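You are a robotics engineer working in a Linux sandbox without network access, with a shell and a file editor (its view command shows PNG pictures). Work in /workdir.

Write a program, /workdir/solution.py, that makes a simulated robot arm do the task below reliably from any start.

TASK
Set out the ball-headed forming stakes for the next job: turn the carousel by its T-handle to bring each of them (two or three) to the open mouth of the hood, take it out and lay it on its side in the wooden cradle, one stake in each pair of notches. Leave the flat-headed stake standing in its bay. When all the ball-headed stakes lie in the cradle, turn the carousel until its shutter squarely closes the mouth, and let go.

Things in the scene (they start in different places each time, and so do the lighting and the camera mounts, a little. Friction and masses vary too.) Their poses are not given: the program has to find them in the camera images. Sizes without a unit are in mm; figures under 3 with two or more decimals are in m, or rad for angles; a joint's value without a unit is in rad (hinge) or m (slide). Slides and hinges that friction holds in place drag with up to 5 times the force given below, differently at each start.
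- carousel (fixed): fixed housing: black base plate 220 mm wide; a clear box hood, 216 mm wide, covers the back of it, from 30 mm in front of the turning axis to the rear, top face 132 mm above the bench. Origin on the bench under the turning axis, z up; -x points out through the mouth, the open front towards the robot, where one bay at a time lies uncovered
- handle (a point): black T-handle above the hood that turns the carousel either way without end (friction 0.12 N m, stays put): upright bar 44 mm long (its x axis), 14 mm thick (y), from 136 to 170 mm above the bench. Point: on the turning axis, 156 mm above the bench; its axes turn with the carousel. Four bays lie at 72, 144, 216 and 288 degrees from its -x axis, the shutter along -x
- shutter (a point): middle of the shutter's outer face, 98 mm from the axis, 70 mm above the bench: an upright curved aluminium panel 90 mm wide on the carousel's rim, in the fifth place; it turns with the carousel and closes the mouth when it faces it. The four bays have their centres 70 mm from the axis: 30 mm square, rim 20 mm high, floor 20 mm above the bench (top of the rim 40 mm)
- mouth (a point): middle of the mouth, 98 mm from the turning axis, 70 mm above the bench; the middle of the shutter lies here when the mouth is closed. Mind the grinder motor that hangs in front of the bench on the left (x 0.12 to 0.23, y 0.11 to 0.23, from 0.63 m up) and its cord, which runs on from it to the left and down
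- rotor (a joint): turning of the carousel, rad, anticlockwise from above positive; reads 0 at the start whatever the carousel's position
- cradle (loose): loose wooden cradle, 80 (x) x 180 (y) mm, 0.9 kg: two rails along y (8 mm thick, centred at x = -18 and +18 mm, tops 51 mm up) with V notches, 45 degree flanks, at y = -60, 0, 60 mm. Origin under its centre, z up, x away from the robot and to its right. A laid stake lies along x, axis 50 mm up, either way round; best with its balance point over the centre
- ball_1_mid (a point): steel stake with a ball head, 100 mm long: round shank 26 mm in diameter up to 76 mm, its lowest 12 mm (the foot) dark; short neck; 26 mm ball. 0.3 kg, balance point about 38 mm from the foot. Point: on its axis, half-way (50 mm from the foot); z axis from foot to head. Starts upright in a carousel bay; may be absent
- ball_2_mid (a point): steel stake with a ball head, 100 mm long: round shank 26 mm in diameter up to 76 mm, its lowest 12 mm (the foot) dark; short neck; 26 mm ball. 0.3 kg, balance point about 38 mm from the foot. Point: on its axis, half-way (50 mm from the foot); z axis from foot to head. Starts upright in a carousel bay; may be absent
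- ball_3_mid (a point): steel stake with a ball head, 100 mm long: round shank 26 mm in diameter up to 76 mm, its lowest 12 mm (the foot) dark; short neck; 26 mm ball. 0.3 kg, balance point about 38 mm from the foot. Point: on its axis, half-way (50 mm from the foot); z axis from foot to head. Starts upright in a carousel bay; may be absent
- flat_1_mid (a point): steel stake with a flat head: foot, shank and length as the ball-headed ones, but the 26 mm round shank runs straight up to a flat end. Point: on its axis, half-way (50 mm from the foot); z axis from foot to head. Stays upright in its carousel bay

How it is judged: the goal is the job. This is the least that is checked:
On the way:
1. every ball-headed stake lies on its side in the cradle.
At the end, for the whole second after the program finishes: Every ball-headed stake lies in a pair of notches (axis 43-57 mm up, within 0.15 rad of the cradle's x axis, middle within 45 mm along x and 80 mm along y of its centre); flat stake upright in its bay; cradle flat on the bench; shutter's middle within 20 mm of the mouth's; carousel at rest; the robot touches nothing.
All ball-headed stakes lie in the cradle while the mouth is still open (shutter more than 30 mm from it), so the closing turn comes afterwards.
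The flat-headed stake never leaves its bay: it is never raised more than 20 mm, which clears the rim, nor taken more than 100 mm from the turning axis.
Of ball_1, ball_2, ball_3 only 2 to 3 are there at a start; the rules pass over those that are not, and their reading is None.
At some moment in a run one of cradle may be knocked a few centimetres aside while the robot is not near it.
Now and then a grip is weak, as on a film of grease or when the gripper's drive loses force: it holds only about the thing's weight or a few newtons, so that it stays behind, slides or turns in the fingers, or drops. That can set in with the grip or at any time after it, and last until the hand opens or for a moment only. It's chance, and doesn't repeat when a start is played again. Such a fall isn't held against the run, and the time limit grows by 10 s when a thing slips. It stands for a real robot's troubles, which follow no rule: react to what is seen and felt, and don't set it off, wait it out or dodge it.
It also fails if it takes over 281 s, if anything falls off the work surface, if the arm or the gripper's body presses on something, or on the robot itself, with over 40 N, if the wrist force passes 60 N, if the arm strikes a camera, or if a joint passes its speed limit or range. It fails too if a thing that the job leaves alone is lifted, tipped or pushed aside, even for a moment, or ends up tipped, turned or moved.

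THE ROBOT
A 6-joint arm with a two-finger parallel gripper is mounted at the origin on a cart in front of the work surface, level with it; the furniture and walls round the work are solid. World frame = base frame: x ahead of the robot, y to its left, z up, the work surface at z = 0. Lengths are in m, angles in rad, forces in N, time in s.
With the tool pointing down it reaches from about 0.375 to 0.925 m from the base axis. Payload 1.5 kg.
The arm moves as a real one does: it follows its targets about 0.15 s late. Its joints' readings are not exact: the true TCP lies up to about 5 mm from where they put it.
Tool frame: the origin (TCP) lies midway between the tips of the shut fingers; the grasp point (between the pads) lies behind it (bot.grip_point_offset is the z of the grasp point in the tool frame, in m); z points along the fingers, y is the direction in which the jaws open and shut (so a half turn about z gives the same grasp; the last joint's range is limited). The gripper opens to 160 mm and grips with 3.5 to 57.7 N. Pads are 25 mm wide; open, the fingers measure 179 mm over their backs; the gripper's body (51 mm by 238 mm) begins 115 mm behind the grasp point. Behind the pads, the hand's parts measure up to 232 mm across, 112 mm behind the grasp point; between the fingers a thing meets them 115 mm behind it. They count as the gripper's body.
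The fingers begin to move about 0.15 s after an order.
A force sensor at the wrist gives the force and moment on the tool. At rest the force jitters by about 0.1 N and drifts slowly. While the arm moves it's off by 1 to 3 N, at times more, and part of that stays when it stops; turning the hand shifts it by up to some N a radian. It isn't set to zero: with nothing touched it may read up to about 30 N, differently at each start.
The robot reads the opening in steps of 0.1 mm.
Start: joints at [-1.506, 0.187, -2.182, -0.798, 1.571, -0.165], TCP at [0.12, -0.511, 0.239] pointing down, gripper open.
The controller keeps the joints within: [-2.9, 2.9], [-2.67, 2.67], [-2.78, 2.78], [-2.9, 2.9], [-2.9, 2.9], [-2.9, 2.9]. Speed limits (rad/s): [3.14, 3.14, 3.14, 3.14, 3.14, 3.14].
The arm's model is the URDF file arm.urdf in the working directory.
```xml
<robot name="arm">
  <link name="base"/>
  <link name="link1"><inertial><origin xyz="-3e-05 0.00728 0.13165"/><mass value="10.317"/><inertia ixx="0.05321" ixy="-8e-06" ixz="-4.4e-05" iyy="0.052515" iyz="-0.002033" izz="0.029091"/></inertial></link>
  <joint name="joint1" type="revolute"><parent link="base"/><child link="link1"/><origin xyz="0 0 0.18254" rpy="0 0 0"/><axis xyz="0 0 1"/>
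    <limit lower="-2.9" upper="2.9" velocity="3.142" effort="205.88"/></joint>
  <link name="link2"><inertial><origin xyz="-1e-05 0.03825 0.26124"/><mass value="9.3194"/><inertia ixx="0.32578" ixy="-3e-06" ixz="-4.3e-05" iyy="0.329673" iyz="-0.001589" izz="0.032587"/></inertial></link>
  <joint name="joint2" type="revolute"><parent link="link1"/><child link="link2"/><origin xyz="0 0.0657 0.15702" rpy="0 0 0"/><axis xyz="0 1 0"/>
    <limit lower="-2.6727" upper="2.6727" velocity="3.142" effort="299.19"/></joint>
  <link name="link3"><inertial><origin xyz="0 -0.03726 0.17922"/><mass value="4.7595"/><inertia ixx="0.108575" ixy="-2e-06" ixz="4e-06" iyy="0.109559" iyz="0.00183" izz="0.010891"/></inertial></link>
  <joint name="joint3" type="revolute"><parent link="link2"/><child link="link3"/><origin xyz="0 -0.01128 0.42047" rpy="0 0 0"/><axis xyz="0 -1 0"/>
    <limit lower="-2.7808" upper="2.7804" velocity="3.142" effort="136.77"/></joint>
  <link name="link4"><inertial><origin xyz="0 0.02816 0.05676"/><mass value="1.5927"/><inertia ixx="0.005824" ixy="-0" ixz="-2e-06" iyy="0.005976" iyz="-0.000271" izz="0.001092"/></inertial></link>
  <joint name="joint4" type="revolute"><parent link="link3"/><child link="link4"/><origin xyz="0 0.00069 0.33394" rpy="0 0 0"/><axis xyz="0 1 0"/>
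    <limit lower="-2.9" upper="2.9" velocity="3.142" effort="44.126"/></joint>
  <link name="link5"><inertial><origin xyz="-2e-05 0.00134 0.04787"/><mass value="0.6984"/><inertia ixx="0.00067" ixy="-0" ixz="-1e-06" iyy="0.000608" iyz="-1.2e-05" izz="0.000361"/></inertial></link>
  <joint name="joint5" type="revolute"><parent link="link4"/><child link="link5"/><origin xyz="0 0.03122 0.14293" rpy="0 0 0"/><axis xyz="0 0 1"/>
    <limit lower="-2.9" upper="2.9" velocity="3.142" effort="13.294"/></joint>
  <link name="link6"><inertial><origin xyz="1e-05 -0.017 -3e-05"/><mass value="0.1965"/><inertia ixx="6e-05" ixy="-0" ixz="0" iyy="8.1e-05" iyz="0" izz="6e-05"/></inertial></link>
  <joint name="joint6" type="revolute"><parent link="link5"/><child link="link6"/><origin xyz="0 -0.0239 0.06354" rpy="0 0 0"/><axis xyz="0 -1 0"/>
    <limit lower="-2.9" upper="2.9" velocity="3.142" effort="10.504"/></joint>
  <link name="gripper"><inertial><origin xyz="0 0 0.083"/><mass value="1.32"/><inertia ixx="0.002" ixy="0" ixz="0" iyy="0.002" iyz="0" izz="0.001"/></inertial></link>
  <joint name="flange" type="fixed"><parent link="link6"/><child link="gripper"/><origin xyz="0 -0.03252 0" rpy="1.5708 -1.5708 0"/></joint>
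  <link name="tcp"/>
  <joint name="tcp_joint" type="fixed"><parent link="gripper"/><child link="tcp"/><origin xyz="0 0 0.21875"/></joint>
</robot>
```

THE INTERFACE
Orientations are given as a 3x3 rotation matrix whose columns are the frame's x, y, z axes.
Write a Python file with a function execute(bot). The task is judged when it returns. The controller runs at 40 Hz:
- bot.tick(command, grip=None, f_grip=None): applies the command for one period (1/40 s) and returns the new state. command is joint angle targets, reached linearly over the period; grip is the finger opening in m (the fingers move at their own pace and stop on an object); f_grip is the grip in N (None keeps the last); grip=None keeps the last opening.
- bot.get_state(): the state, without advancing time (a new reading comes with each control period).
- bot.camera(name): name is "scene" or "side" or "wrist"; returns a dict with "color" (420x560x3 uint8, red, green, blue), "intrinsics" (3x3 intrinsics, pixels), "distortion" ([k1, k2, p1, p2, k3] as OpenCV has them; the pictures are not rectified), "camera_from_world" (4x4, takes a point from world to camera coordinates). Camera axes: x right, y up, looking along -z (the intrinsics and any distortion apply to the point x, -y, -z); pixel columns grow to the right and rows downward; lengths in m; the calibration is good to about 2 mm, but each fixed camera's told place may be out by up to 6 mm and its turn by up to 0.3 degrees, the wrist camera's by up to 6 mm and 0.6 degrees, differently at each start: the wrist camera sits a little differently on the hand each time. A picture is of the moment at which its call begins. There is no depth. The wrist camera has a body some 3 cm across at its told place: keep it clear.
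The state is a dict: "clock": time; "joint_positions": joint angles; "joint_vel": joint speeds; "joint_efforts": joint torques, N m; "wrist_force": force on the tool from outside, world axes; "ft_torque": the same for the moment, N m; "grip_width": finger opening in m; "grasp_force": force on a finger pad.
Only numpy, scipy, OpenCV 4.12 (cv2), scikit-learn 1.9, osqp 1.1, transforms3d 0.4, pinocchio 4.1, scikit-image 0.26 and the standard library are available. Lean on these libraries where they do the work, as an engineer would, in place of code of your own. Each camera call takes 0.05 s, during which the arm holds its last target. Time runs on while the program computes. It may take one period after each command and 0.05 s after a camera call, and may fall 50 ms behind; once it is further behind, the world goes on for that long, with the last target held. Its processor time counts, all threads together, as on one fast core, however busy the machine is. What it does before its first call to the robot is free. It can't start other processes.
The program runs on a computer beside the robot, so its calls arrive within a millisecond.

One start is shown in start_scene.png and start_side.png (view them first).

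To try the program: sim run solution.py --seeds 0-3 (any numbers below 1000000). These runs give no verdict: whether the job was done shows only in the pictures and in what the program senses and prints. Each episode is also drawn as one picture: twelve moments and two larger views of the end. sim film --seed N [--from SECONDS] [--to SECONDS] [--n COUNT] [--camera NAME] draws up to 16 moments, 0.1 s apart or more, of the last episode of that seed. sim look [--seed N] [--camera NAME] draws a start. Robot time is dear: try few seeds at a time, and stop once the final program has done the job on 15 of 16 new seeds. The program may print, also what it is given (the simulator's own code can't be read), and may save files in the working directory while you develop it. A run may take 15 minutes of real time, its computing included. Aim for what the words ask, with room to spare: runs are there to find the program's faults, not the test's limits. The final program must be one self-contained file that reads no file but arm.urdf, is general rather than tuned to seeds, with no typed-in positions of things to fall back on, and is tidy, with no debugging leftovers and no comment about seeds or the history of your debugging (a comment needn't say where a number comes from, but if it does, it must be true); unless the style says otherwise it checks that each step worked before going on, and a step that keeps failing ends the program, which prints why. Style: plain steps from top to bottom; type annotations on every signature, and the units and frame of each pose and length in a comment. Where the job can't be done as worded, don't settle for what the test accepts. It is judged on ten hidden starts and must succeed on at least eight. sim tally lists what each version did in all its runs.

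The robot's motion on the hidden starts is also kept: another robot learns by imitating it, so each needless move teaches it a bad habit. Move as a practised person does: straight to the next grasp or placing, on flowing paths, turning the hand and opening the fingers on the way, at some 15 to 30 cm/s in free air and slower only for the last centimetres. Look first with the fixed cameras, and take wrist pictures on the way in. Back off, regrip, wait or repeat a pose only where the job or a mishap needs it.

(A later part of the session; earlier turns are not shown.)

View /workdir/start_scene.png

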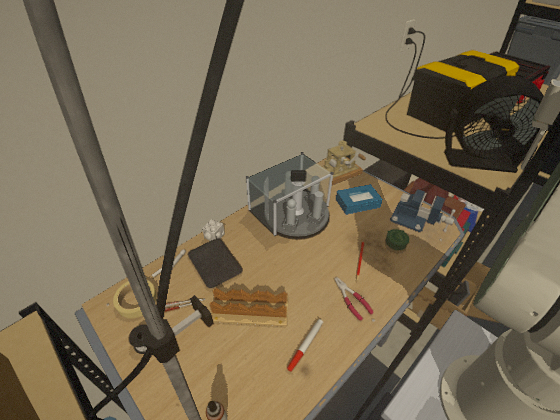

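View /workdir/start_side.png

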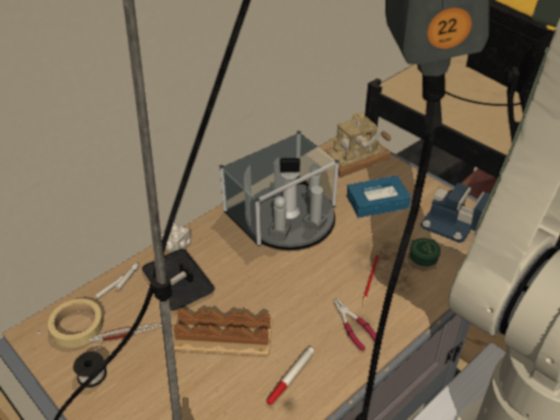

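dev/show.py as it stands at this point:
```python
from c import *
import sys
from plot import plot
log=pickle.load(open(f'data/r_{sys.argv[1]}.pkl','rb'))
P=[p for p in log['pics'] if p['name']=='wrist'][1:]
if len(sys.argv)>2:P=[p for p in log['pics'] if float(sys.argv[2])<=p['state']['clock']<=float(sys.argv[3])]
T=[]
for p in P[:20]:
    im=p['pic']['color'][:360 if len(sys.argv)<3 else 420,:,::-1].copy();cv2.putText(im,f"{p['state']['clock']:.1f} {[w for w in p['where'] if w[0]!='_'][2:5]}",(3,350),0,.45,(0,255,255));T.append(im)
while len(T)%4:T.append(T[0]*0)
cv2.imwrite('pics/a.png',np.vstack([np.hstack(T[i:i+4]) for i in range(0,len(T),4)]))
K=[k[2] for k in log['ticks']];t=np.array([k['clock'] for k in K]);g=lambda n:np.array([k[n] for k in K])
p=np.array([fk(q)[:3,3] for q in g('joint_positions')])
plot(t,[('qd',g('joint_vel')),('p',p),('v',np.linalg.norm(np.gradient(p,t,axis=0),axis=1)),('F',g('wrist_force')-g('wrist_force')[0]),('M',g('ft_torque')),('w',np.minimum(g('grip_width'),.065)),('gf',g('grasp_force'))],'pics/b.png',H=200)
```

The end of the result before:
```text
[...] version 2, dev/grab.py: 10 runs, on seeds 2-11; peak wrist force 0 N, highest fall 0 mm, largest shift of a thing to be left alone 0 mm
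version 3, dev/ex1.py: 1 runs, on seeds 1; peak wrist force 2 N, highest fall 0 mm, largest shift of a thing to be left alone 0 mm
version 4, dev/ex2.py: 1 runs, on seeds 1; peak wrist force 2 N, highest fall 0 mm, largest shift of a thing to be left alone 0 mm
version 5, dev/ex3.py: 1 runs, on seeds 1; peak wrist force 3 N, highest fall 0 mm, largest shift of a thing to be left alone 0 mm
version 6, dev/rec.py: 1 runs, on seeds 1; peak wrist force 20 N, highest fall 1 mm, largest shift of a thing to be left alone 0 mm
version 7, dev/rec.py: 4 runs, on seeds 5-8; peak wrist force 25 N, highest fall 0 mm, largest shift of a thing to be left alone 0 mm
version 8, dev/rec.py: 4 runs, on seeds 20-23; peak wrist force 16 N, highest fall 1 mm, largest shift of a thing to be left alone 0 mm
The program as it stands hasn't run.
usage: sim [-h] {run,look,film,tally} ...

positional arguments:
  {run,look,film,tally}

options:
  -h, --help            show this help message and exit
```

```bash
cd /workdir && sed -n 998,1130p solution.py; cat data/n_172135.txt; sim run --help
```

```bash
cd /workdir && python dev/show.py 172135; cat dev/dry.py | head -120
```

```text
def hand_room(arm: Arm, scene: Scene, hand: Array) -> float:
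    """The least room (m) that a hand leaves: for the elbow, to the joints' limits, and round the carousel."""
    joints = arm.inverse(hand)
    if not np.all(np.isfinite(joints)):
        return -1.0
    parts = np.vstack([grid((-0.026, 0.026), span(0.12, 0.04), (-0.12, -0.19)),  # tool frame: body, camera, wrist
                       grid((0.05, 0.085), (-0.025, 0.01), (-0.18, -0.215)),
                       grid((-0.045, 0.045), (-0.045, 0.045), (-0.24, -0.3))])
    x, y, z = moved(np.linalg.solve(matrix_of(scene.housing), tool_of(hand)), parts).T
    hood = np.max([-0.036 - x, x - 0.11, np.abs(y) - 0.11, z - 0.135], 0)
    rotor = np.maximum(np.hypot(x, y) - 0.1, z - 0.12)
    handle = np.maximum(np.hypot(x, y) - 0.025, z - 0.17)
    return min(0.2 * elbow_room(joints), 0.2 * (JOINT_LIMITS - np.abs(joints)).min(), np.min([hood, rotor, handle]))


def loose_hand(arm: Arm, scene: Scene, stake: Array) -> Array:
    """The hand that grips a loose stake: as in a bay if there is room, else from the other end, askew or steeper."""
    options = []
    for way, skew, steeper, roll in grid((0, np.pi), span(0.3, 0.15), (0, 0.25, 0.5, 0.7), span(0.15, 0.15)):
        if stake[4]:
            level = matrix_of(pose_of(*placed(stake, BALANCE_POINT), stake[3] + way + skew, 0, roll))
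            hand = hand_of(level @ matrix_of(pose_of(pitch=np.pi / 2)) @ grip_from_tool(PICK_LEAN + steeper))
        else:
            grip = pose_of(*stake[:2], stake[2] + GRIP_AT, PICK_HEADING + way / 2 + 2 * skew)
            hand = hand_of(matrix_of(grip) @ grip_from_tool(PICK_LEAN - steeper / 2))
        options.append((abs(skew) + steeper + 2 * abs(roll) + 0.1 * abs(hand[5] - PICK_HEADING), hand))
    for _, hand in sorted(options, key=lambda option: option[0]):
        arm.pace()
        if hand_room(arm, scene, hand) > 0.01 and hand_room(arm, scene, arm.ducked(raised(hand, 0.08), 0.06)) > 0.01:
            return hand
    raise Failed("the fallen stake lies where the hand cannot get at it")


def spot_loose(arm: Arm, scene: Scene) -> tuple[View, Array] | None:
    """Get out of the scene camera's way and watch the lost stake come to rest. None if it is in its bay or a notch."""
    arm.opening = OPENING
    arm.start(arm.ducked(np.r_[arm.goal[:2], max(arm.goal[2], 0.12), arm.goal[3:]]))
    arm.run(0.5)
    arm.start(arm.ducked(by_housing(scene, (-0.125, 0, 0.16), (-0.25, -0.4), PICK_HEADING), 0.14), 1.2)
    arm.run()
    view = look_at_carousel(arm, scene)
    if fit_ball(view, bay_pose(scene.rotor, scene.taken[-1]))[0] > 0.4:
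        scene.taken.pop()
        return None
    last = pose_of()
    for _ in range(4 * TRIES):
        view = look_for_cradle(arm, scene)
        count_laid(view, scene, scene.cradle_seen, NOTCHES)
        if len(scene.laid) >= len(scene.taken):
            return None
        match, stake = find_loose(view.without(laid_solids(scene, scene.cradle_seen)), scene.first_view)
        if match > 0.4 and np.linalg.norm(stake[:3] - last[:3]) < 0.004:
            return view, stake
        last = stake
        arm.wait(0.2)
    raise Failed("a stake has fallen and is nowhere to be seen on the bench")


def take_loose(arm: Arm, scene: Scene) -> Array | None:
    """Pick up a stake that has fallen. Returns its pose in the tool frame, or None with an empty hand."""
    spotted = spot_loose(arm, scene)
    if spotted is None:
        return None
    from_afar, stake = spotted
    # From afar, a stake that lies on the cradle looks like one on the bench behind it.
    guesses = [stake]
    for height in (0.025, 0.045, 0.06) if stake[4] else ():
        middle = from_afar.on_level(from_afar.project(stake[:3]), height)[0]
        if np.all(np.abs(moved(np.linalg.inv(matrix_of(scene.cradle_seen)), middle)[:2]) < (0.05, 0.1)):
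            guesses.append(np.r_[middle, stake[3:]])
    hover = arm.ducked(raised(loose_hand(arm, scene, guesses[-1]), 0.08), 0.06)
    arm.start(arm.ducked(np.r_[hover[:2], 0.13, hover[3:]], 0.06), 1.2)
    arm.run(0.6)
    arm.start(hover)
    arm.run(0.1)
    view = wrist_view(arm, scene).without(laid_solids(scene, scene.cradle))
    ways = (0, np.pi) if stake[4] else (0,)
    match, stake = best(fit_loose(view, guess + (0, 0, 0, way, 0, 0), 0.018, 0.2) for guess in guesses for way in ways)
    if match < 0.4:
        return None
    hand = loose_hand(arm, scene, stake)
    arm.start(raised(hand, 0.03))
    arm.run(0.3)
    arm.start(hand, 1.1)
    arm.feel(8)
    if not arm.grip(STAKE_THICKNESS):
        arm.release(OPENING)
        return None
    held = held_pose(arm.tool(), stake)
    arm.start(arm.ducked(np.r_[arm.goal[:2], 0.11, arm.goal[3:]], 0.06), 1.0)
    arm.run(0.3)
    return held


def lay_all_stakes(arm: Arm, scene: Scene) -> None:
    setbacks = 0
    while len(scene.laid) < len(scene.taken) or balls_left(scene):
        laid_before = len(scene.laid)
        if len(scene.laid) < len(scene.taken):
            held = take_loose(arm, scene)
        else:
            if not at_mouth(scene, next_slot(scene)):
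                turn_to_mouth(arm, scene)
            held = take_stake(arm, scene, next_slot(scene)) if balls_left(scene) else None
        if held is not None:
            lay_stake(arm, scene, held)
        setbacks = 0 if len(scene.laid) > laid_before else setbacks + 1
        if setbacks > TRIES:
            raise Failed("cannot get the next stake into the cradle")


def close_shutter(arm: Arm, scene: Scene) -> bool:
    """True if the shutter is then seen squarely in the mouth, and no ball-headed stake in a bay."""
    turn_to_mouth(arm, scene)
    arm.run()
    look_at_carousel(arm, scene)
    return abs(off_mouth(scene, 0)) < 0.06 and not balls_left(scene)


def execute(bot: Any) -> None:
    arm = Arm(bot)
    try:
        scene = look_around(arm)
        survey(arm, scene)
        for _ in range(TRIES):
            lay_all_stakes(arm, scene)
            if close_shutter(arm, scene):
                print(f"done: {len(scene.laid)} stakes lie in the cradle and the shutter is closed")
                return
        raise Failed("the shutter does not come to the mouth")
    except Failed as reason:
        print(f"stopped: {reason}")
0.1 find_housing 0.80 [0.6645, -0.1087, 0.0, -0.2261, 0.0]
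0.1 fit_cradle 0.99 [0.4816, 0.1816, 0.0, -0.7451, 0.0]
2.8 fit_handle 1.00 [0.6686, -0.1033, -0.0032, 1.1504, 0.0]
2.8 read_heads [[-0.21, -0.1], [-0.15, -0.26], [-0.09, -0.12], [-0.07, -0.19]]
2.8 look_at_carousel [0.6686, -0.1033, -0.0032, -0.2145] off 1.365
2.8 read_heads [[-0.21, -0.1], [-0.15, -0.26], [-0.09, -0.12], [-0.07, -0.19]]
2.8 fit_shutter 0.08 [0.6686, -0.1033, -0.0022, 1.1144, 0.0]
2.8 read_heads [[0.13, -0.15], [0.24, -0.08], [0.35, -0.03], [-0.08, 0.37]]
2.8 fit_shutter 0.56 [0.6686, -0.1033, -0.0022, 4.31, 0.0]
2.8 next_slot 1 of [1, 2, 3]
2.8 next_slot 1 of [1, 2, 3]
4.5 fit_handle 1.00 [0.6686, -0.1033, -0.0013, 1.1492, 0.0]
4.5 read_heads [[-0.0, -0.0], [0.35, -0.05], [0.37, 0.11], [-0.08, 0.35]]
4.5 look_at_carousel [0.6686, -0.1033, -0.0013, -0.2146] off -1.778
6.7 twist_handle 0.52 True
7.2 next_slot 1 of [1, 2, 3]
8.5 fit_handle 1.00 [0.6692, -0.1035, -0.0035, 1.6756, 0.0]
8.5 read_heads [[0.38, -0.2], [0.1, -0.15], [-0.0, -0.09], [-0.1, 0.35]]
8.5 look_at_carousel [0.6692, -0.1035, -0.0035, -0.2191] off -1.247
8.5 fit_ball 0.73 [0.6002, -0.088, 0.0665, 0.0, 0.0]
10.3 still_held True
11.5 fit_cradle 1.00 [0.4816, 0.1818, 0.0, -0.7452, 0.0]
12.0 fit_held 0.64 [0.0085, 0.0, -0.013, 0.0, 2.3038]
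12.1 fit_cradle 0.94 [0.4849, 0.1831, -0.0002, -0.7397, 0.0]
13.8 set_down above lowest 0.0028
14.2 fit_laid 0.93 [0.0, 0.06, 0.05, 0.0, -1.5708]
14.2 next_slot 2 of [2, 3]
14.2 next_slot 2 of [2, 3]
15.8 fit_handle 1.00 [0.6685, -0.1038, -0.0013, 1.6438, 0.0]
15.8 read_heads [[-0.18, -0.23], [0.03, 0.04], [0.0, -0.0], [-0.16, 0.14]]
15.8 look_at_carousel [0.6685, -0.1038, -0.0013, -0.2128] off -1.285
18.5 twist_handle -1.23 True
19.0 next_slot 2 of [2, 3]
21.1 fit_handle 1.00 [0.6692, -0.1033, -0.0034, 0.4169, 0.0]
21.1 read_heads [[-0.12, -0.21], [0.42, -0.18], [0.15, -0.12], [-0.0, 0.15]]
21.1 look_at_carousel [0.6692, -0.1033, -0.0034, -0.2203] off -2.504
21.1 fit_ball 0.78 [0.5998, -0.0901, 0.0666, 0.0, 0.0]
23.1 still_held True
24.2 fit_cradle 0.99 [0.4815, 0.1817, 0.0, -0.7452, 0.0]
24.7 fit_held 0.64 [0.0085, 0.0, -0.013, 0.0, 2.3038]
24.7 fit_cradle 0.98 [0.4862, 0.1812, 0.0023, -0.7388, 0.0]
26.2 set_down above lowest 0.0056
26.6 fit_laid 0.86 [0.008, 0.0585, 0.05, 0.0, 1.5708]
26.6 fit_laid 0.79 [0.002, 0.0, 0.05, 0.0, -1.5708]
26.6 next_slot 3 of [3]
26.6 next_slot 3 of [3]
28.1 fit_handle 1.00 [0.6681, -0.105, -0.001, 0.442, 0.0]
28.1 read_heads [[-0.12, -0.11], [-0.0, -0.0], [0.05, -0.0], [-0.02, 0.34]]
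28.1 look_at_carousel [0.6681, -0.105, -0.001, -0.2138] off -2.486
30.9 twist_handle -1.28 True
31.4 next_slot 3 of [3]
32.7 fit_handle 1.00 [0.6692, -0.1035, -0.0034, 2.314, 0.0]
32.7 read_heads [[-0.26, -0.3], [-0.13, -0.22], [0.38, -0.17], [-0.08, 0.12]]
32.7 look_at_carousel [0.6692, -0.1035, -0.0034, -0.2192] off 2.533
32.7 fit_ball 0.73 [0.5996, -0.0891, 0.0666, 0.0, 0.0]
34.6 still_held True
35.7 fit_cradle 1.00 [0.4814, 0.1816, 0.0, -0.7456, 0.0]
36.2 fit_held 0.62 [0.0085, 0.0, -0.013, 0.0, 2.3038]
36.2 fit_cradle 0.98 [0.4861, 0.1796, 0.0035, -0.7377, 0.0]
37.6 set_down above lowest 0.0063
38.0 fit_laid 0.53 [0.008, 0.057, 0.05, 0.0, 1.5708]
38.0 fit_laid 0.84 [0.012, -0.0015, 0.05, 0.0, 1.5708]
38.0 fit_laid 0.80 [0.012, -0.0585, 0.05, 0.0, 1.5708]
40.0 fit_handle 1.00 [0.6682, -0.1047, -0.0013, 2.3119, 0.0]
40.0 read_heads [[-0.05, -0.25], [-0.1, -0.13], [-0.21, -0.24], [-0.09, 0.21]]
40.0 look_at_carousel [0.6682, -0.1047, -0.0013, -0.2116] off 2.524
40.0 fit_ball 0.15 [0.6026, -0.0912, 0.0687, 0.0, 0.0]
40.0 fit_cradle 0.80 [0.473, 0.1815, 0.0, -0.7483, 0.0]
40.0 fit_cradle 0.37 [0.2465, -0.4934, 0.0, 0.1616, 0.0]
40.0 fit_laid 0.92 [0.012, 0.0615, 0.05, 0.0, 1.5708]
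40.0 fit_laid 0.97 [0.014, 0.0015, 0.05, 0.0, 1.5708]
40.0 fit_laid 0.98 [0.016, -0.0585, 0.05, 0.0, 1.5708]
40.0 next_slot 0 of []
42.9 fit_handle 1.00 [0.6694, -0.1051, -0.0015, 2.322, 0.0]
42.9 read_heads [[-0.09, -0.03], [-0.07, -0.22], [-0.18, -0.26], [-0.0, -0.0]]
42.9 look_at_carousel [0.6694, -0.1051, -0.0015, -0.2171] off 2.539
47.0 twist_handle -2.54 True
47.9 fit_handle 1.00 [0.6682, -0.104, -0.0007, 2.9239, 0.0]
47.9 read_heads [[-0.0, -0.0], [-0.19, -0.23], [-0.27, -0.33], [-0.0, -0.0]]
47.9 look_at_carousel [0.6682, -0.104, -0.0007, -0.214] off -0.004
usage: sim run [-h] [--seeds SEEDS] [--film] program

positional arguments:
  program

options:
  -h, --help     show this help message and exit
  --seeds SEEDS
  --film
```

```text
# kinematic dry run of the motion with perception replaced by the truth
import sys,io,contextlib; sys.path.insert(0,'/workdir')
from c import *
import solution as S
from mc import hooddist,G
q0=np.array([-1.506, 0.187, -2.19, -0.792, 1.571, -0.165])
body=G([-.0255,.0255],np.linspace(-.119,.119,25),[-.1235,-.15,-.19])
PH=('survey','turn_to_mouth','take_stake','lay_stake','take_loose','execute')
class Bot:
    def __init__(s):s.q=q0;s.w=.16;s.L=[];s.t=0;s.scene=None;s.g=.16;s.drop=False
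    def get_state(s):return dict(clock=s.t,joint_positions=s.q,joint_vel=s.q*0,grip_width=s.w,wrist_force=np.zeros(3),grasp_force=50*(s.g==0))
    def tick(s,q,grip=None,f_grip=None):
        s.q=q;s.t+=.025;f=sys._getframe();names=[];arm=f.f_back.f_locals['self']
        while f:names.append(f.f_code.co_name);f=f.f_back
        ph=[n for n in names if n in PH][0];s.g=grip
        s.w+=np.clip(max(grip,.014 if ph=='turn_to_mouth' else .026)-s.w,-.005,.005)
        if s.drop and ph=='lay_stake' and fk(q)[1,3]>0.02:s.w=0
        if ph=='take_loose':s.drop=False
        s.L.append((q,ph,s.w,s.t,None if s.scene is None else (s.scene.rotor.copy(),list(s.scene.taken)),np.linalg.norm(arm.duck)));return s.get_state()
    def camera(s,n):s.t+=.05;return {}
class V:
    camera_from_world=np.eye(4)
    def without(s,*a):return s
    in_frame=without
    def project(s,p):return p
    def on_level(s,p,z):return [np.array([9,9,9.])]
def boxd(p,lo,hi):return np.linalg.norm(np.maximum(0,np.maximum(np.array(lo)-p,p-np.array(hi))),axis=1).min()
def run(seed,loose=False):
    rng=np.random.default_rng(seed)
    car=rng.uniform([.64,-.135,-.25],[.685,-.088,0]);cr=rng.uniform([.465,.15,-.97],[.505,.21,-.73])
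    if seed%2:a=rng.uniform(0,6.28);cr+=[.035*np.cos(a),.035*np.sin(a),rng.uniform(-.15,.15)]
    H=S.pose_of(*car[:2],0,car[2]);C=S.pose_of(*cr[:2],0,cr[2]);ev=np.r_[[[0,0]],np.array([[1,0],[1,0],[0,1],[(-1,1)[seed//2%2],-1.]])[rng.permutation(4)]]
    b=Bot();b.drop=loose;R0=H+[0,0,0,rng.uniform(0,6.28),0,0];b.stake=S.pose_of(*rng.uniform([.4,-.15],[.6,.25]),.013,rng.uniform(0,6.28),np.pi/2)
    while np.hypot(*(b.stake[:2]-car[:2]))<.14:b.stake[0]-=.02
    def around(arm):b.scene=S.Scene(np.eye(4),np.eye(4),V(),H,R0,C,C);return b.scene
    def pic(arm,scene):arm.picture('wrist');arm.wait(.05);return V()
    def count(v,scene,c,ns):scene.laid={n:S.pose_of() for n in ns} if len(ns)==len(set(ns)) and ns is not S.NOTCHES else scene.laid
    S.look_around=around;S.look_at_carousel=S.wrist_view=S.look_for_cradle=pic;S.read_heads=lambda*a:ev*1.;S.fit_shutter=lambda*a:(1,0)
    S.fit_ball=lambda v,s:(0 if sys._getframe(1).f_code.co_name=='spot_loose' else 1,s);S.still_held=lambda a,s,h:bool(pic(a,s));S.best_of=lambda*a:(1,0);S.fit_held=lambda v,h:(1,h);S.fit_cradle=lambda*a:(1,C);S.count_laid=count
    S.find_loose=lambda*a:(1,b.stake);S.fit_loose=lambda*a:(1,b.stake)
    o=io.StringIO()
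    with contextlib.redirect_stdout(o):S.execute(b)
    b.out=o.getvalue()
    if 'done' not in b.out:print(seed,b.L[-1][1],b.L[-1][0],b.stake[:4] if loose else '',b.out.split('\n')[-2])
    R={};Q=np.array([l[0] for l in b.L]);t=np.array([l[3] for l in b.L]);dt=t[4:]-t[:-4];V_=np.abs(Q[4:]-Q[:-4]).max(1)/dt
    for i,(q,ph,w,_,(rot,taken),duck) in enumerate(b.L[:-4]):
        T=fk(q);W=np.array([S.moved(T,[0,0,-.23]),S.moved(T,[0,0,-.28]),DD.oMi[5].translation,DD.oMi[4].translation]);j4=W[3,2]
        v=np.linalg.norm(fk(Q[i+4])[:3,3]-T[:3,3])/dt[i]
        F=S.moved(T,[(x,s*(w/2+y*(.011-.09*z)),z) for x in(-.0125,0,.0125) for s in(-1,1) for y in(0,1) for z in np.linspace(0,-.11,15)])
        if ph!='turn_to_mouth' and w<.03 and T[2,3]>.085:F=np.r_[F,S.moved(T@np.linalg.inv(S.grip_from_tool()),S.cylinder(.013,(-.043,0,.057),8))]
        ph_=S.moved(np.linalg.inv(S.matrix_of(H)),F);pr=S.moved(np.linalg.inv(S.matrix_of(rot)),F)
        dh=min(boxd(ph_,(-.034,-.11,.122),(.11,.11,.133)),boxd(ph_,(-.036,.1,0),(.11,.112,.136)));opened=w>.041
        dha=boxd(pr,(-.022,-.007,.136),(.022,.007,.17)) if opened else 1
        sh=np.array([(-.0985*np.cos(a),.0985*np.sin(a)) for a in np.linspace(-.455,.455,30)]);dsh=np.hypot(np.linalg.norm(pr[:,None,:2]-sh,axis=2).min(1),np.maximum(0,pr[:,2]-.12)).min()
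        dst=min([1]+[np.hypot(np.maximum(0,np.linalg.norm(F[:,:2]-S.bay_pose(rot,k)[:2],axis=1)-.013),np.maximum(0,F[:,2]-.12)).min() for k in range(1,5) if k not in taken and ev[k].max()>0 and opened])
        r=[S.elbow_room(q),hooddist(S.moved(T,body),car).min(),hooddist(S.moved(T,[[.0656,-.008,-.199]]),car)[0]-.018,hooddist(W,car).min()-.042,j4,(S.JOINT_LIMITS-np.abs(q)).min(),-V_[i],-v,-q[0],-duck,dh,dha,dsh,dst,S.moved(T,body)[:,2].min()]
        R[ph]=np.minimum(R.get(ph,9),r)
    return R,b
if __name__=='__main__':
    A=[run(s,len(sys.argv)>2) for s in range(int(sys.argv[1]))]
    print('  elbow   body    camera  wrist   j4z     limit   -qd     -speed  -q1     -duck   f-hood  f-handl f-shut f-stake bodyz',np.mean([b.t for _,b in A]))
    for ph in PH:
        X=[a[ph] for a,_ in A if ph in a]
        if X:print(ph,'\n',np.percentile(X,[0,10,50],axis=0))
```

View /workdir/pics/a.png

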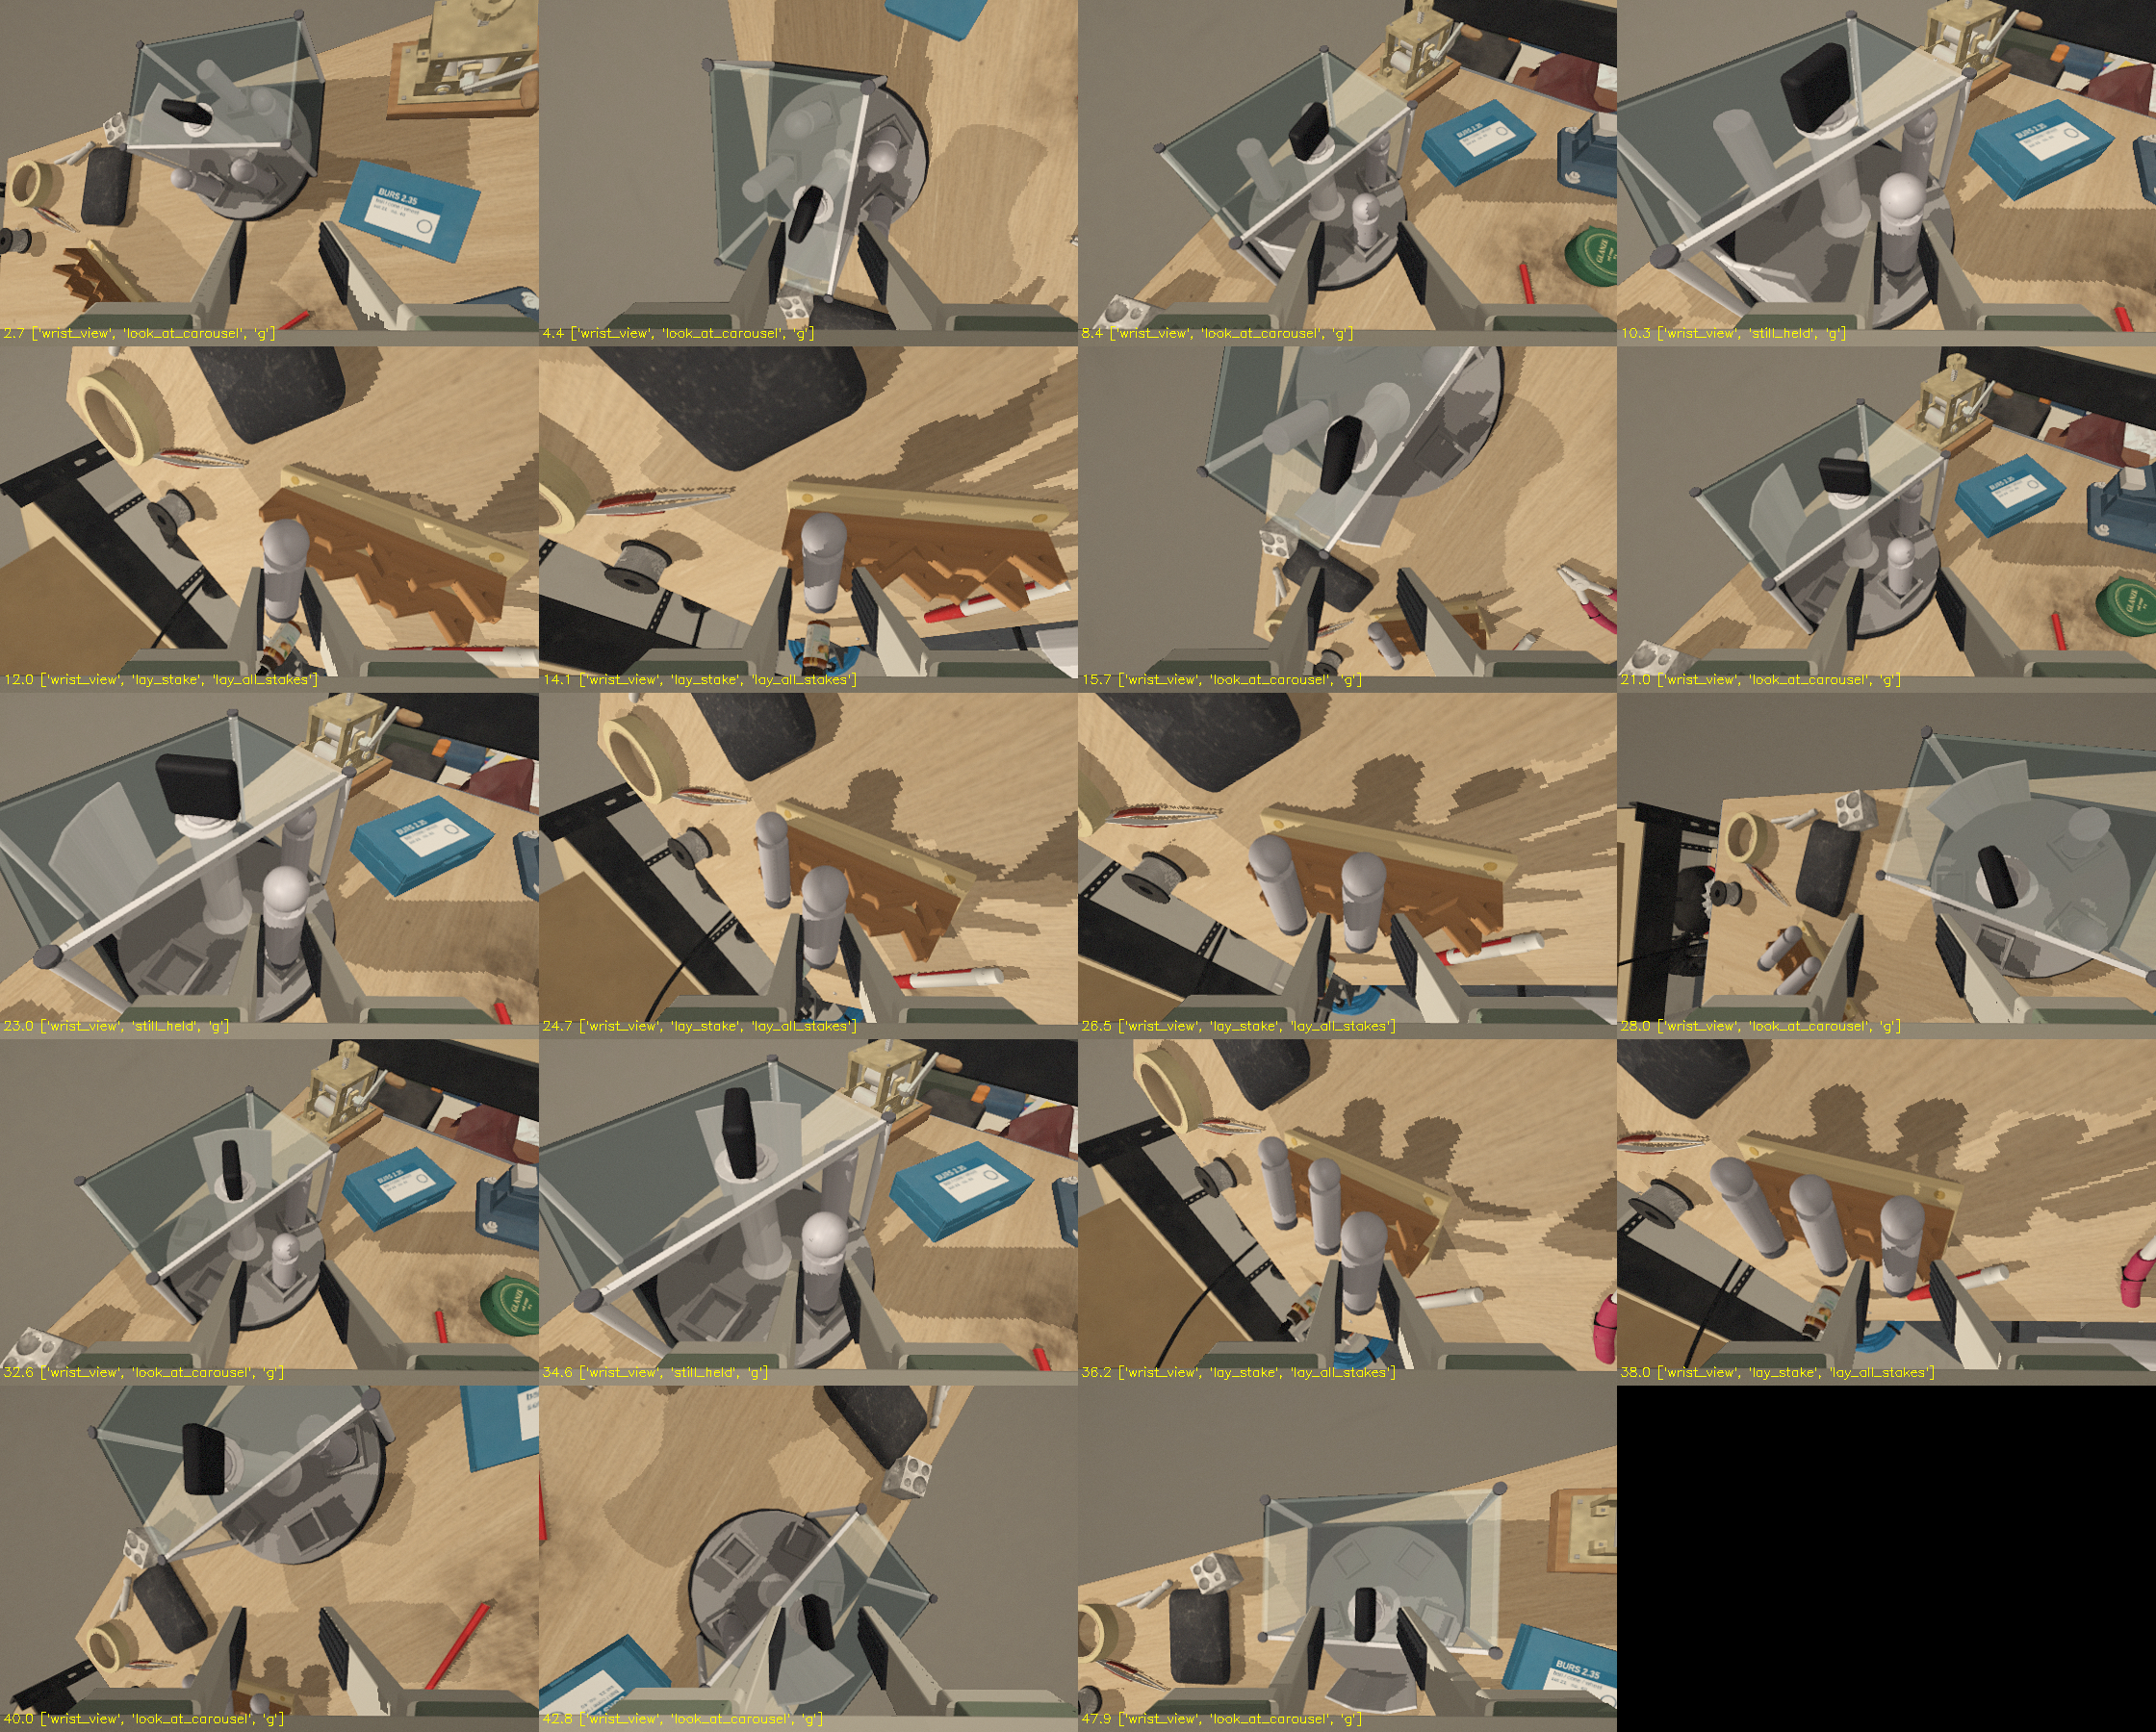

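```bash
cd /workdir && for k in 028719 065874 035530 002770 141233 082110 054454 172135; do echo == $k; grep -E "fit_cradle|set_down|fit_laid|fit_held" data/n_$k.txt | cut -c1-80; done
```

```text
== 028719
0.1 fit_cradle 0.98 [0.5019, 0.1922, 0.0, -0.8287, 0.0]
10.7 fit_cradle 0.98 [0.5018, 0.1922, 0.0, -0.8281, 0.0]
11.1 fit_held 0.74 [0.0098, 0.0, -0.0115, 0.0, 2.3038]
11.2 fit_cradle 0.98 [0.4974, 0.1941, -0.0007, -0.8262, 0.0]
12.7 set_down above lowest 0.0055
13.0 fit_laid 0.88 [-0.002, 0.06, 0.05, 0.0, -1.5708]
25.0 fit_cradle 0.52 [0.4934, 0.2075, 0.0, -0.7203, 0.0]
25.2 fit_cradle 0.84 [0.5203, 0.1836, 0.0, -0.7052, 0.0]
25.3 fit_cradle 0.85 [0.5201, 0.1835, 0.0, -0.7027, 0.0]
25.7 fit_held 0.66 [0.0098, 0.0, -0.0115, 0.0, 2.3038]
25.8 fit_cradle 0.97 [0.5166, 0.1846, 0.0004, -0.7033, 0.0]
27.4 set_down above lowest 0.0044
27.7 fit_laid 0.80 [0.012, 0.06, 0.05, 0.0, 1.5708]
27.8 fit_laid 0.81 [-0.002, 0.0, 0.05, 0.0, -1.5708]
37.0 fit_cradle 0.98 [0.5209, 0.1842, 0.0, -0.7046, 0.0]
37.5 fit_held 0.78 [0.0098, 0.0, -0.0115, 0.0, 2.3038]
37.5 fit_cradle 0.73 [0.5159, 0.1854, -0.0005, -0.7039, 0.0]
39.0 set_down above lowest 0.0056
39.4 fit_laid 0.73 [0.006, 0.06, 0.05, 0.0, -1.5708]
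39.5 fit_laid 0.92 [0.008, 0.0, 0.05, 0.0, 1.5708]
39.5 fit_laid 0.93 [-0.002, -0.06, 0.05, 0.0, -1.5708]
== 065874
0.1 fit_cradle 0.97 [0.5061, 0.1951, 0.0, -0.8819, 0.0]
10.5 fit_cradle 0.23 [0.5109, 0.1953, 0.0, -0.9002, 0.0]
10.9 fit_cradle 0.98 [0.5053, 0.237, 0.0, -0.9047, 0.0]
10.9 fit_cradle 0.96 [0.5057, 0.2372, 0.0, -0.9048, 0.0]
11.4 fit_held 0.80 [0.0083, 0.0, -0.0102, 0.0, 2.3038]
11.5 fit_cradle 0.97 [0.5002, 0.2375, -0.0008, -0.9007, 0.0]
13.0 set_down above lowest 0.0041
13.4 fit_laid 0.88 [0.006, 0.06, 0.05, 0.0, 1.5708]
22.9 fit_cradle 0.99 [0.5055, 0.2371, 0.0, -0.9052, 0.0]
23.3 fit_held 0.75 [0.0083, 0.0, -0.0102, 0.0, 2.3038]
23.3 fit_cradle 0.99 [0.5008, 0.2365, 0.0005, -0.8993, 0.0]
24.9 set_down above lowest 0.0045
25.2 fit_laid 0.92 [0.006, 0.06, 0.05, 0.0, 1.5708]
25.2 fit_laid 0.87 [0.008, 0.0, 0.05, 0.0, 1.5708]
36.3 fit_cradle 0.98 [0.5054, 0.237, 0.0, -0.9063, 0.0]
36.7 fit_held 0.78 [0.0083, 0.0, -0.0102, 0.0, 2.3038]
36.8 fit_cradle 0.58 [0.5004, 0.2363, 0.0005, -0.8985, 0.0]
37.1 fit_cradle 0.84 [0.5049, 0.2368, 0.0, -0.9045, 0.0]
37.2 fit_held 0.73 [0.0083, 0.0, -0.0102, 0.0, 2.3038]
37.2 fit_cradle 0.98 [0.501, 0.2355, 0.0012, -0.8983, 0.0]
38.7 set_down above lowest 0.0063
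39.0 fit_laid 0.65 [0.006, 0.0585, 0.05, 0.0, 1.5708]
39.1 fit_laid 0.92 [0.008, 0.0, 0.05, 0.0, 1.5708]
39.1 fit_laid 0.80 [0.008, -0.0585, 0.05, 0.0, 1.5708]
== 035530
0.1 fit_cradle 0.98 [0.4828, 0.1964, 0.0, -0.9644, 0.0]
13.7 fit_cradle 0.98 [0.4826, 0.1963, 0.0, -0.9646, 0.0]
14.1 fit_held 0.78 [0.0083, 0.0, -0.0102, 0.0, 2.3038]
14.2 fit_cradle 0.99 [0.4864, 0.1963, -0.001, -0.9536, 0.0]
15.7 set_down above lowest 0.0053
16.0 fit_laid 0.97 [-0.002, 0.0615, 0.05, 0.0, -1.5708]
25.3 fit_cradle 0.27 [0.4869, 0.1855, 0.0, -0.9995, 0.0]
25.7 fit_cradle 0.85 [0.4525, 0.2068, 0.0, -0.9991, 0.0]
25.7 fit_cradle 0.86 [0.4525, 0.2067, 0.0, -1.001, 0.0]
26.2 fit_held 0.73 [0.0071, 0.0, -0.0145, 0.0, 2.3038]
26.3 fit_cradle 0.81 [0.4572, 0.2048, 0.0008, -0.992, 0.0]
27.8 set_down above lowest 0.0051
28.1 fit_laid 0.99 [0.006, 0.0585, 0.05, 0.0, 1.5708]
28.2 fit_laid 0.97 [-0.002, 0.0, 0.05, 0.0, -1.5708]
== 002770
0.1 fit_cradle 0.95 [0.4951, 0.1751, 0.0, -0.9579, 0.0]
10.7 fit_cradle 0.97 [0.4953, 0.1753, 0.0, -0.9587, 0.0]
11.1 fit_held 0.84 [0.0098, 0.0, -0.0115, 0.0, 2.3038]
11.1 fit_cradle 0.97 [0.4888, 0.179, -0.0012, -0.9493, 0.0]
12.5 set_down above lowest 0.0065
12.9 fit_laid 0.97 [-0.004, 0.0615, 0.05, 0.0, -1.5708]
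22.2 fit_cradle 0.95 [0.4962, 0.1759, 0.0, -0.9614, 0.0]
22.6 fit_held 0.82 [0.0098, 0.0, -0.0115, 0.0, 2.3038]
22.7 fit_cradle 0.99 [0.4897, 0.179, -0.0005, -0.9523, 0.0]
24.1 set_down above lowest 0.0057
24.5 fit_laid 0.98 [0.006, 0.06, 0.05, 0.0, 1.5708]
24.5 fit_laid 0.92 [0.008, 0.0015, 0.05, 0.0, 1.5708]
== 141233
0.1 fit_cradle 0.98 [0.4866, 0.1915, 0.0, -0.9604, 0.0]
12.1 fit_cradle 0.95 [0.4866, 0.1916, 0.0, -0.9558, 0.0]
12.6 fit_held 0.76 [0.0085, 0.0, -0.013, 0.0, 2.3038]
12.7 fit_cradle 0.99 [0.487, 0.198, -0.0004, -0.953, 0.0]
14.4 set_down above lowest 0.0026
14.7 fit_laid 0.99 [0.0, 0.06, 0.05, 0.0, -1.5708]
25.7 fit_cradle 0.97 [0.4865, 0.1915, 0.0, -0.9564, 0.0]
26.2 fit_held 0.76 [0.0085, 0.0, -0.013, 0.0, 2.3038]
26.3 fit_cradle 0.96 [0.4882, 0.1962, 0.0019, -0.9503, 0.0]
27.9 set_down above lowest 0.0035
28.2 fit_laid 0.94 [0.01, 0.0585, 0.05, 0.0, 1.5708]
28.3 fit_laid 0.87 [0.002, 0.0, 0.05, 0.0, -1.5708]
== 082110
0.1 fit_cradle 0.95 [0.499, 0.1583, 0.0, -0.9475, 0.0]
11.2 fit_cradle 0.94 [0.4987, 0.1579, 0.0, -0.9461, 0.0]
11.7 fit_held 0.83 [0.0085, 0.0, -0.013, 0.0, 2.3038]
11.7 fit_cradle 0.98 [0.495, 0.1616, -0.0006, -0.9376, 0.0]
13.4 set_down above lowest 0.0028
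13.7 fit_laid 0.93 [-0.002, 0.06, 0.05, 0.0, -1.5708]
22.8 fit_cradle 0.96 [0.4987, 0.1578, 0.0, -0.9486, 0.0]
23.2 fit_held 0.83 [0.0085, 0.0, -0.013, 0.0, 2.3038]
23.3 fit_cradle 0.98 [0.4957, 0.1605, 0.0008, -0.9372, 0.0]
25.0 set_down above lowest 0.0027
25.4 fit_laid 0.91 [0.008, 0.0585, 0.05, 0.0, 1.5708]
25.4 fit_laid 0.85 [0.0, 0.0, 0.05, 0.0, -1.5708]
34.8 fit_cradle 0.95 [0.4984, 0.1575, 0.0, -0.9473, 0.0]
35.3 fit_held 0.81 [0.0085, 0.0, -0.013, 0.0, 2.3038]
35.4 fit_cradle 0.99 [0.4951, 0.1605, 0.0004, -0.9373, 0.0]
37.0 set_down above lowest 0.0029
37.4 fit_laid 0.77 [0.0, 0.06, 0.05, 0.0, -1.5708]
37.4 fit_laid 0.99 [0.008, 0.0, 0.05, 0.0, 1.5708]
37.4 fit_laid 0.87 [0.0, -0.0585, 0.05, 0.0, -1.5708]
== 054454
0.1 fit_cradle 0.98 [0.4764, 0.1735, 0.0, -0.8322, 0.0]
11.3 fit_cradle 0.98 [0.4764, 0.1734, 0.0, -0.8308, 0.0]
11.8 fit_held 0.81 [0.0085, 0.0, -0.013, 0.0, 2.3038]
11.9 fit_cradle 0.96 [0.4845, 0.1717, -0.0007, -0.8229, 0.0]
13.5 set_down above lowest 0.0031
13.8 fit_laid 1.00 [-0.002, 0.06, 0.05, 0.0, -1.5708]
22.9 fit_cradle 0.98 [0.4766, 0.1738, 0.0, -0.8274, 0.0]
23.4 fit_held 0.83 [0.0085, 0.0, -0.013, 0.0, 2.3038]
23.5 fit_cradle 0.99 [0.4855, 0.1702, 0.0012, -0.8217, 0.0]
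25.1 set_down above lowest 0.0038
25.5 fit_laid 0.99 [0.008, 0.0585, 0.05, 0.0, 1.5708]
25.5 fit_laid 0.94 [0.0, 0.0, 0.05, 0.0, -1.5708]
35.1 fit_cradle 0.96 [0.4767, 0.1739, 0.0, -0.8271, 0.0]
35.6 fit_held 0.84 [0.0085, 0.0, -0.013, 0.0, 2.3038]
35.7 fit_cradle 0.98 [0.4853, 0.1696, 0.0016, -0.8204, 0.0]
37.1 set_down above lowest 0.0057
37.4 fit_laid 0.81 [0.0, 0.0585, 0.05, 0.0, -1.5708]
37.5 fit_laid 0.93 [0.0, 0.0, 0.05, 0.0, -1.5708]
37.5 fit_laid 0.91 [0.0, -0.06, 0.05, 0.0, -1.5708]
== 172135
0.1 fit_cradle 0.99 [0.4816, 0.1816, 0.0, -0.7451, 0.0]
11.5 fit_cradle 1.00 [0.4816, 0.1818, 0.0, -0.7452, 0.0]
12.0 fit_held 0.64 [0.0085, 0.0, -0.013, 0.0, 2.3038]
12.1 fit_cradle 0.94 [0.4849, 0.1831, -0.0002, -0.7397, 0.0]
13.8 set_down above lowest 0.0028
14.2 fit_laid 0.93 [0.0, 0.06, 0.05, 0.0, -1.5708]
24.2 fit_cradle 0.99 [0.4815, 0.1817, 0.0, -0.7452, 0.0]
24.7 fit_held 0.64 [0.0085, 0.0, -0.013, 0.0, 2.3038]
24.7 fit_cradle 0.98 [0.4862, 0.1812, 0.0023, -0.7388, 0.0]
26.2 set_down above lowest 0.0056
26.6 fit_laid 0.86 [0.008, 0.0585, 0.05, 0.0, 1.5708]
26.6 fit_laid 0.79 [0.002, 0.0, 0.05, 0.0, -1.5708]
35.7 fit_cradle 1.00 [0.4814, 0.1816, 0.0, -0.7456, 0.0]
36.2 fit_held 0.62 [0.0085, 0.0, -0.013, 0.0, 2.3038]
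36.2 fit_cradle 0.98 [0.4861, 0.1796, 0.0035, -0.7377, 0.0]
37.6 set_down above lowest 0.0063
38.0 fit_laid 0.53 [0.008, 0.057, 0.05, 0.0, 1.5708]
38.0 fit_laid 0.84 [0.012, -0.0015, 0.05, 0.0, 1.5708]
38.0 fit_laid 0.80 [0.012, -0.0585, 0.05, 0.0, 1.5708]
40.0 fit_cradle 0.80 [0.473, 0.1815, 0.0, -0.7483, 0.0]
40.0 fit_cradle 0.37 [0.2465, -0.4934, 0.0, 0.1616, 0.0]
40.0 fit_laid 0.92 [0.012, 0.0615, 0.05, 0.0, 1.5708]
40.0 fit_laid 0.97 [0.014, 0.0015, 0.05, 0.0, 1.5708]
40.0 fit_laid 0.98 [0.016, -0.0585, 0.05, 0.0, 1.5708]
```

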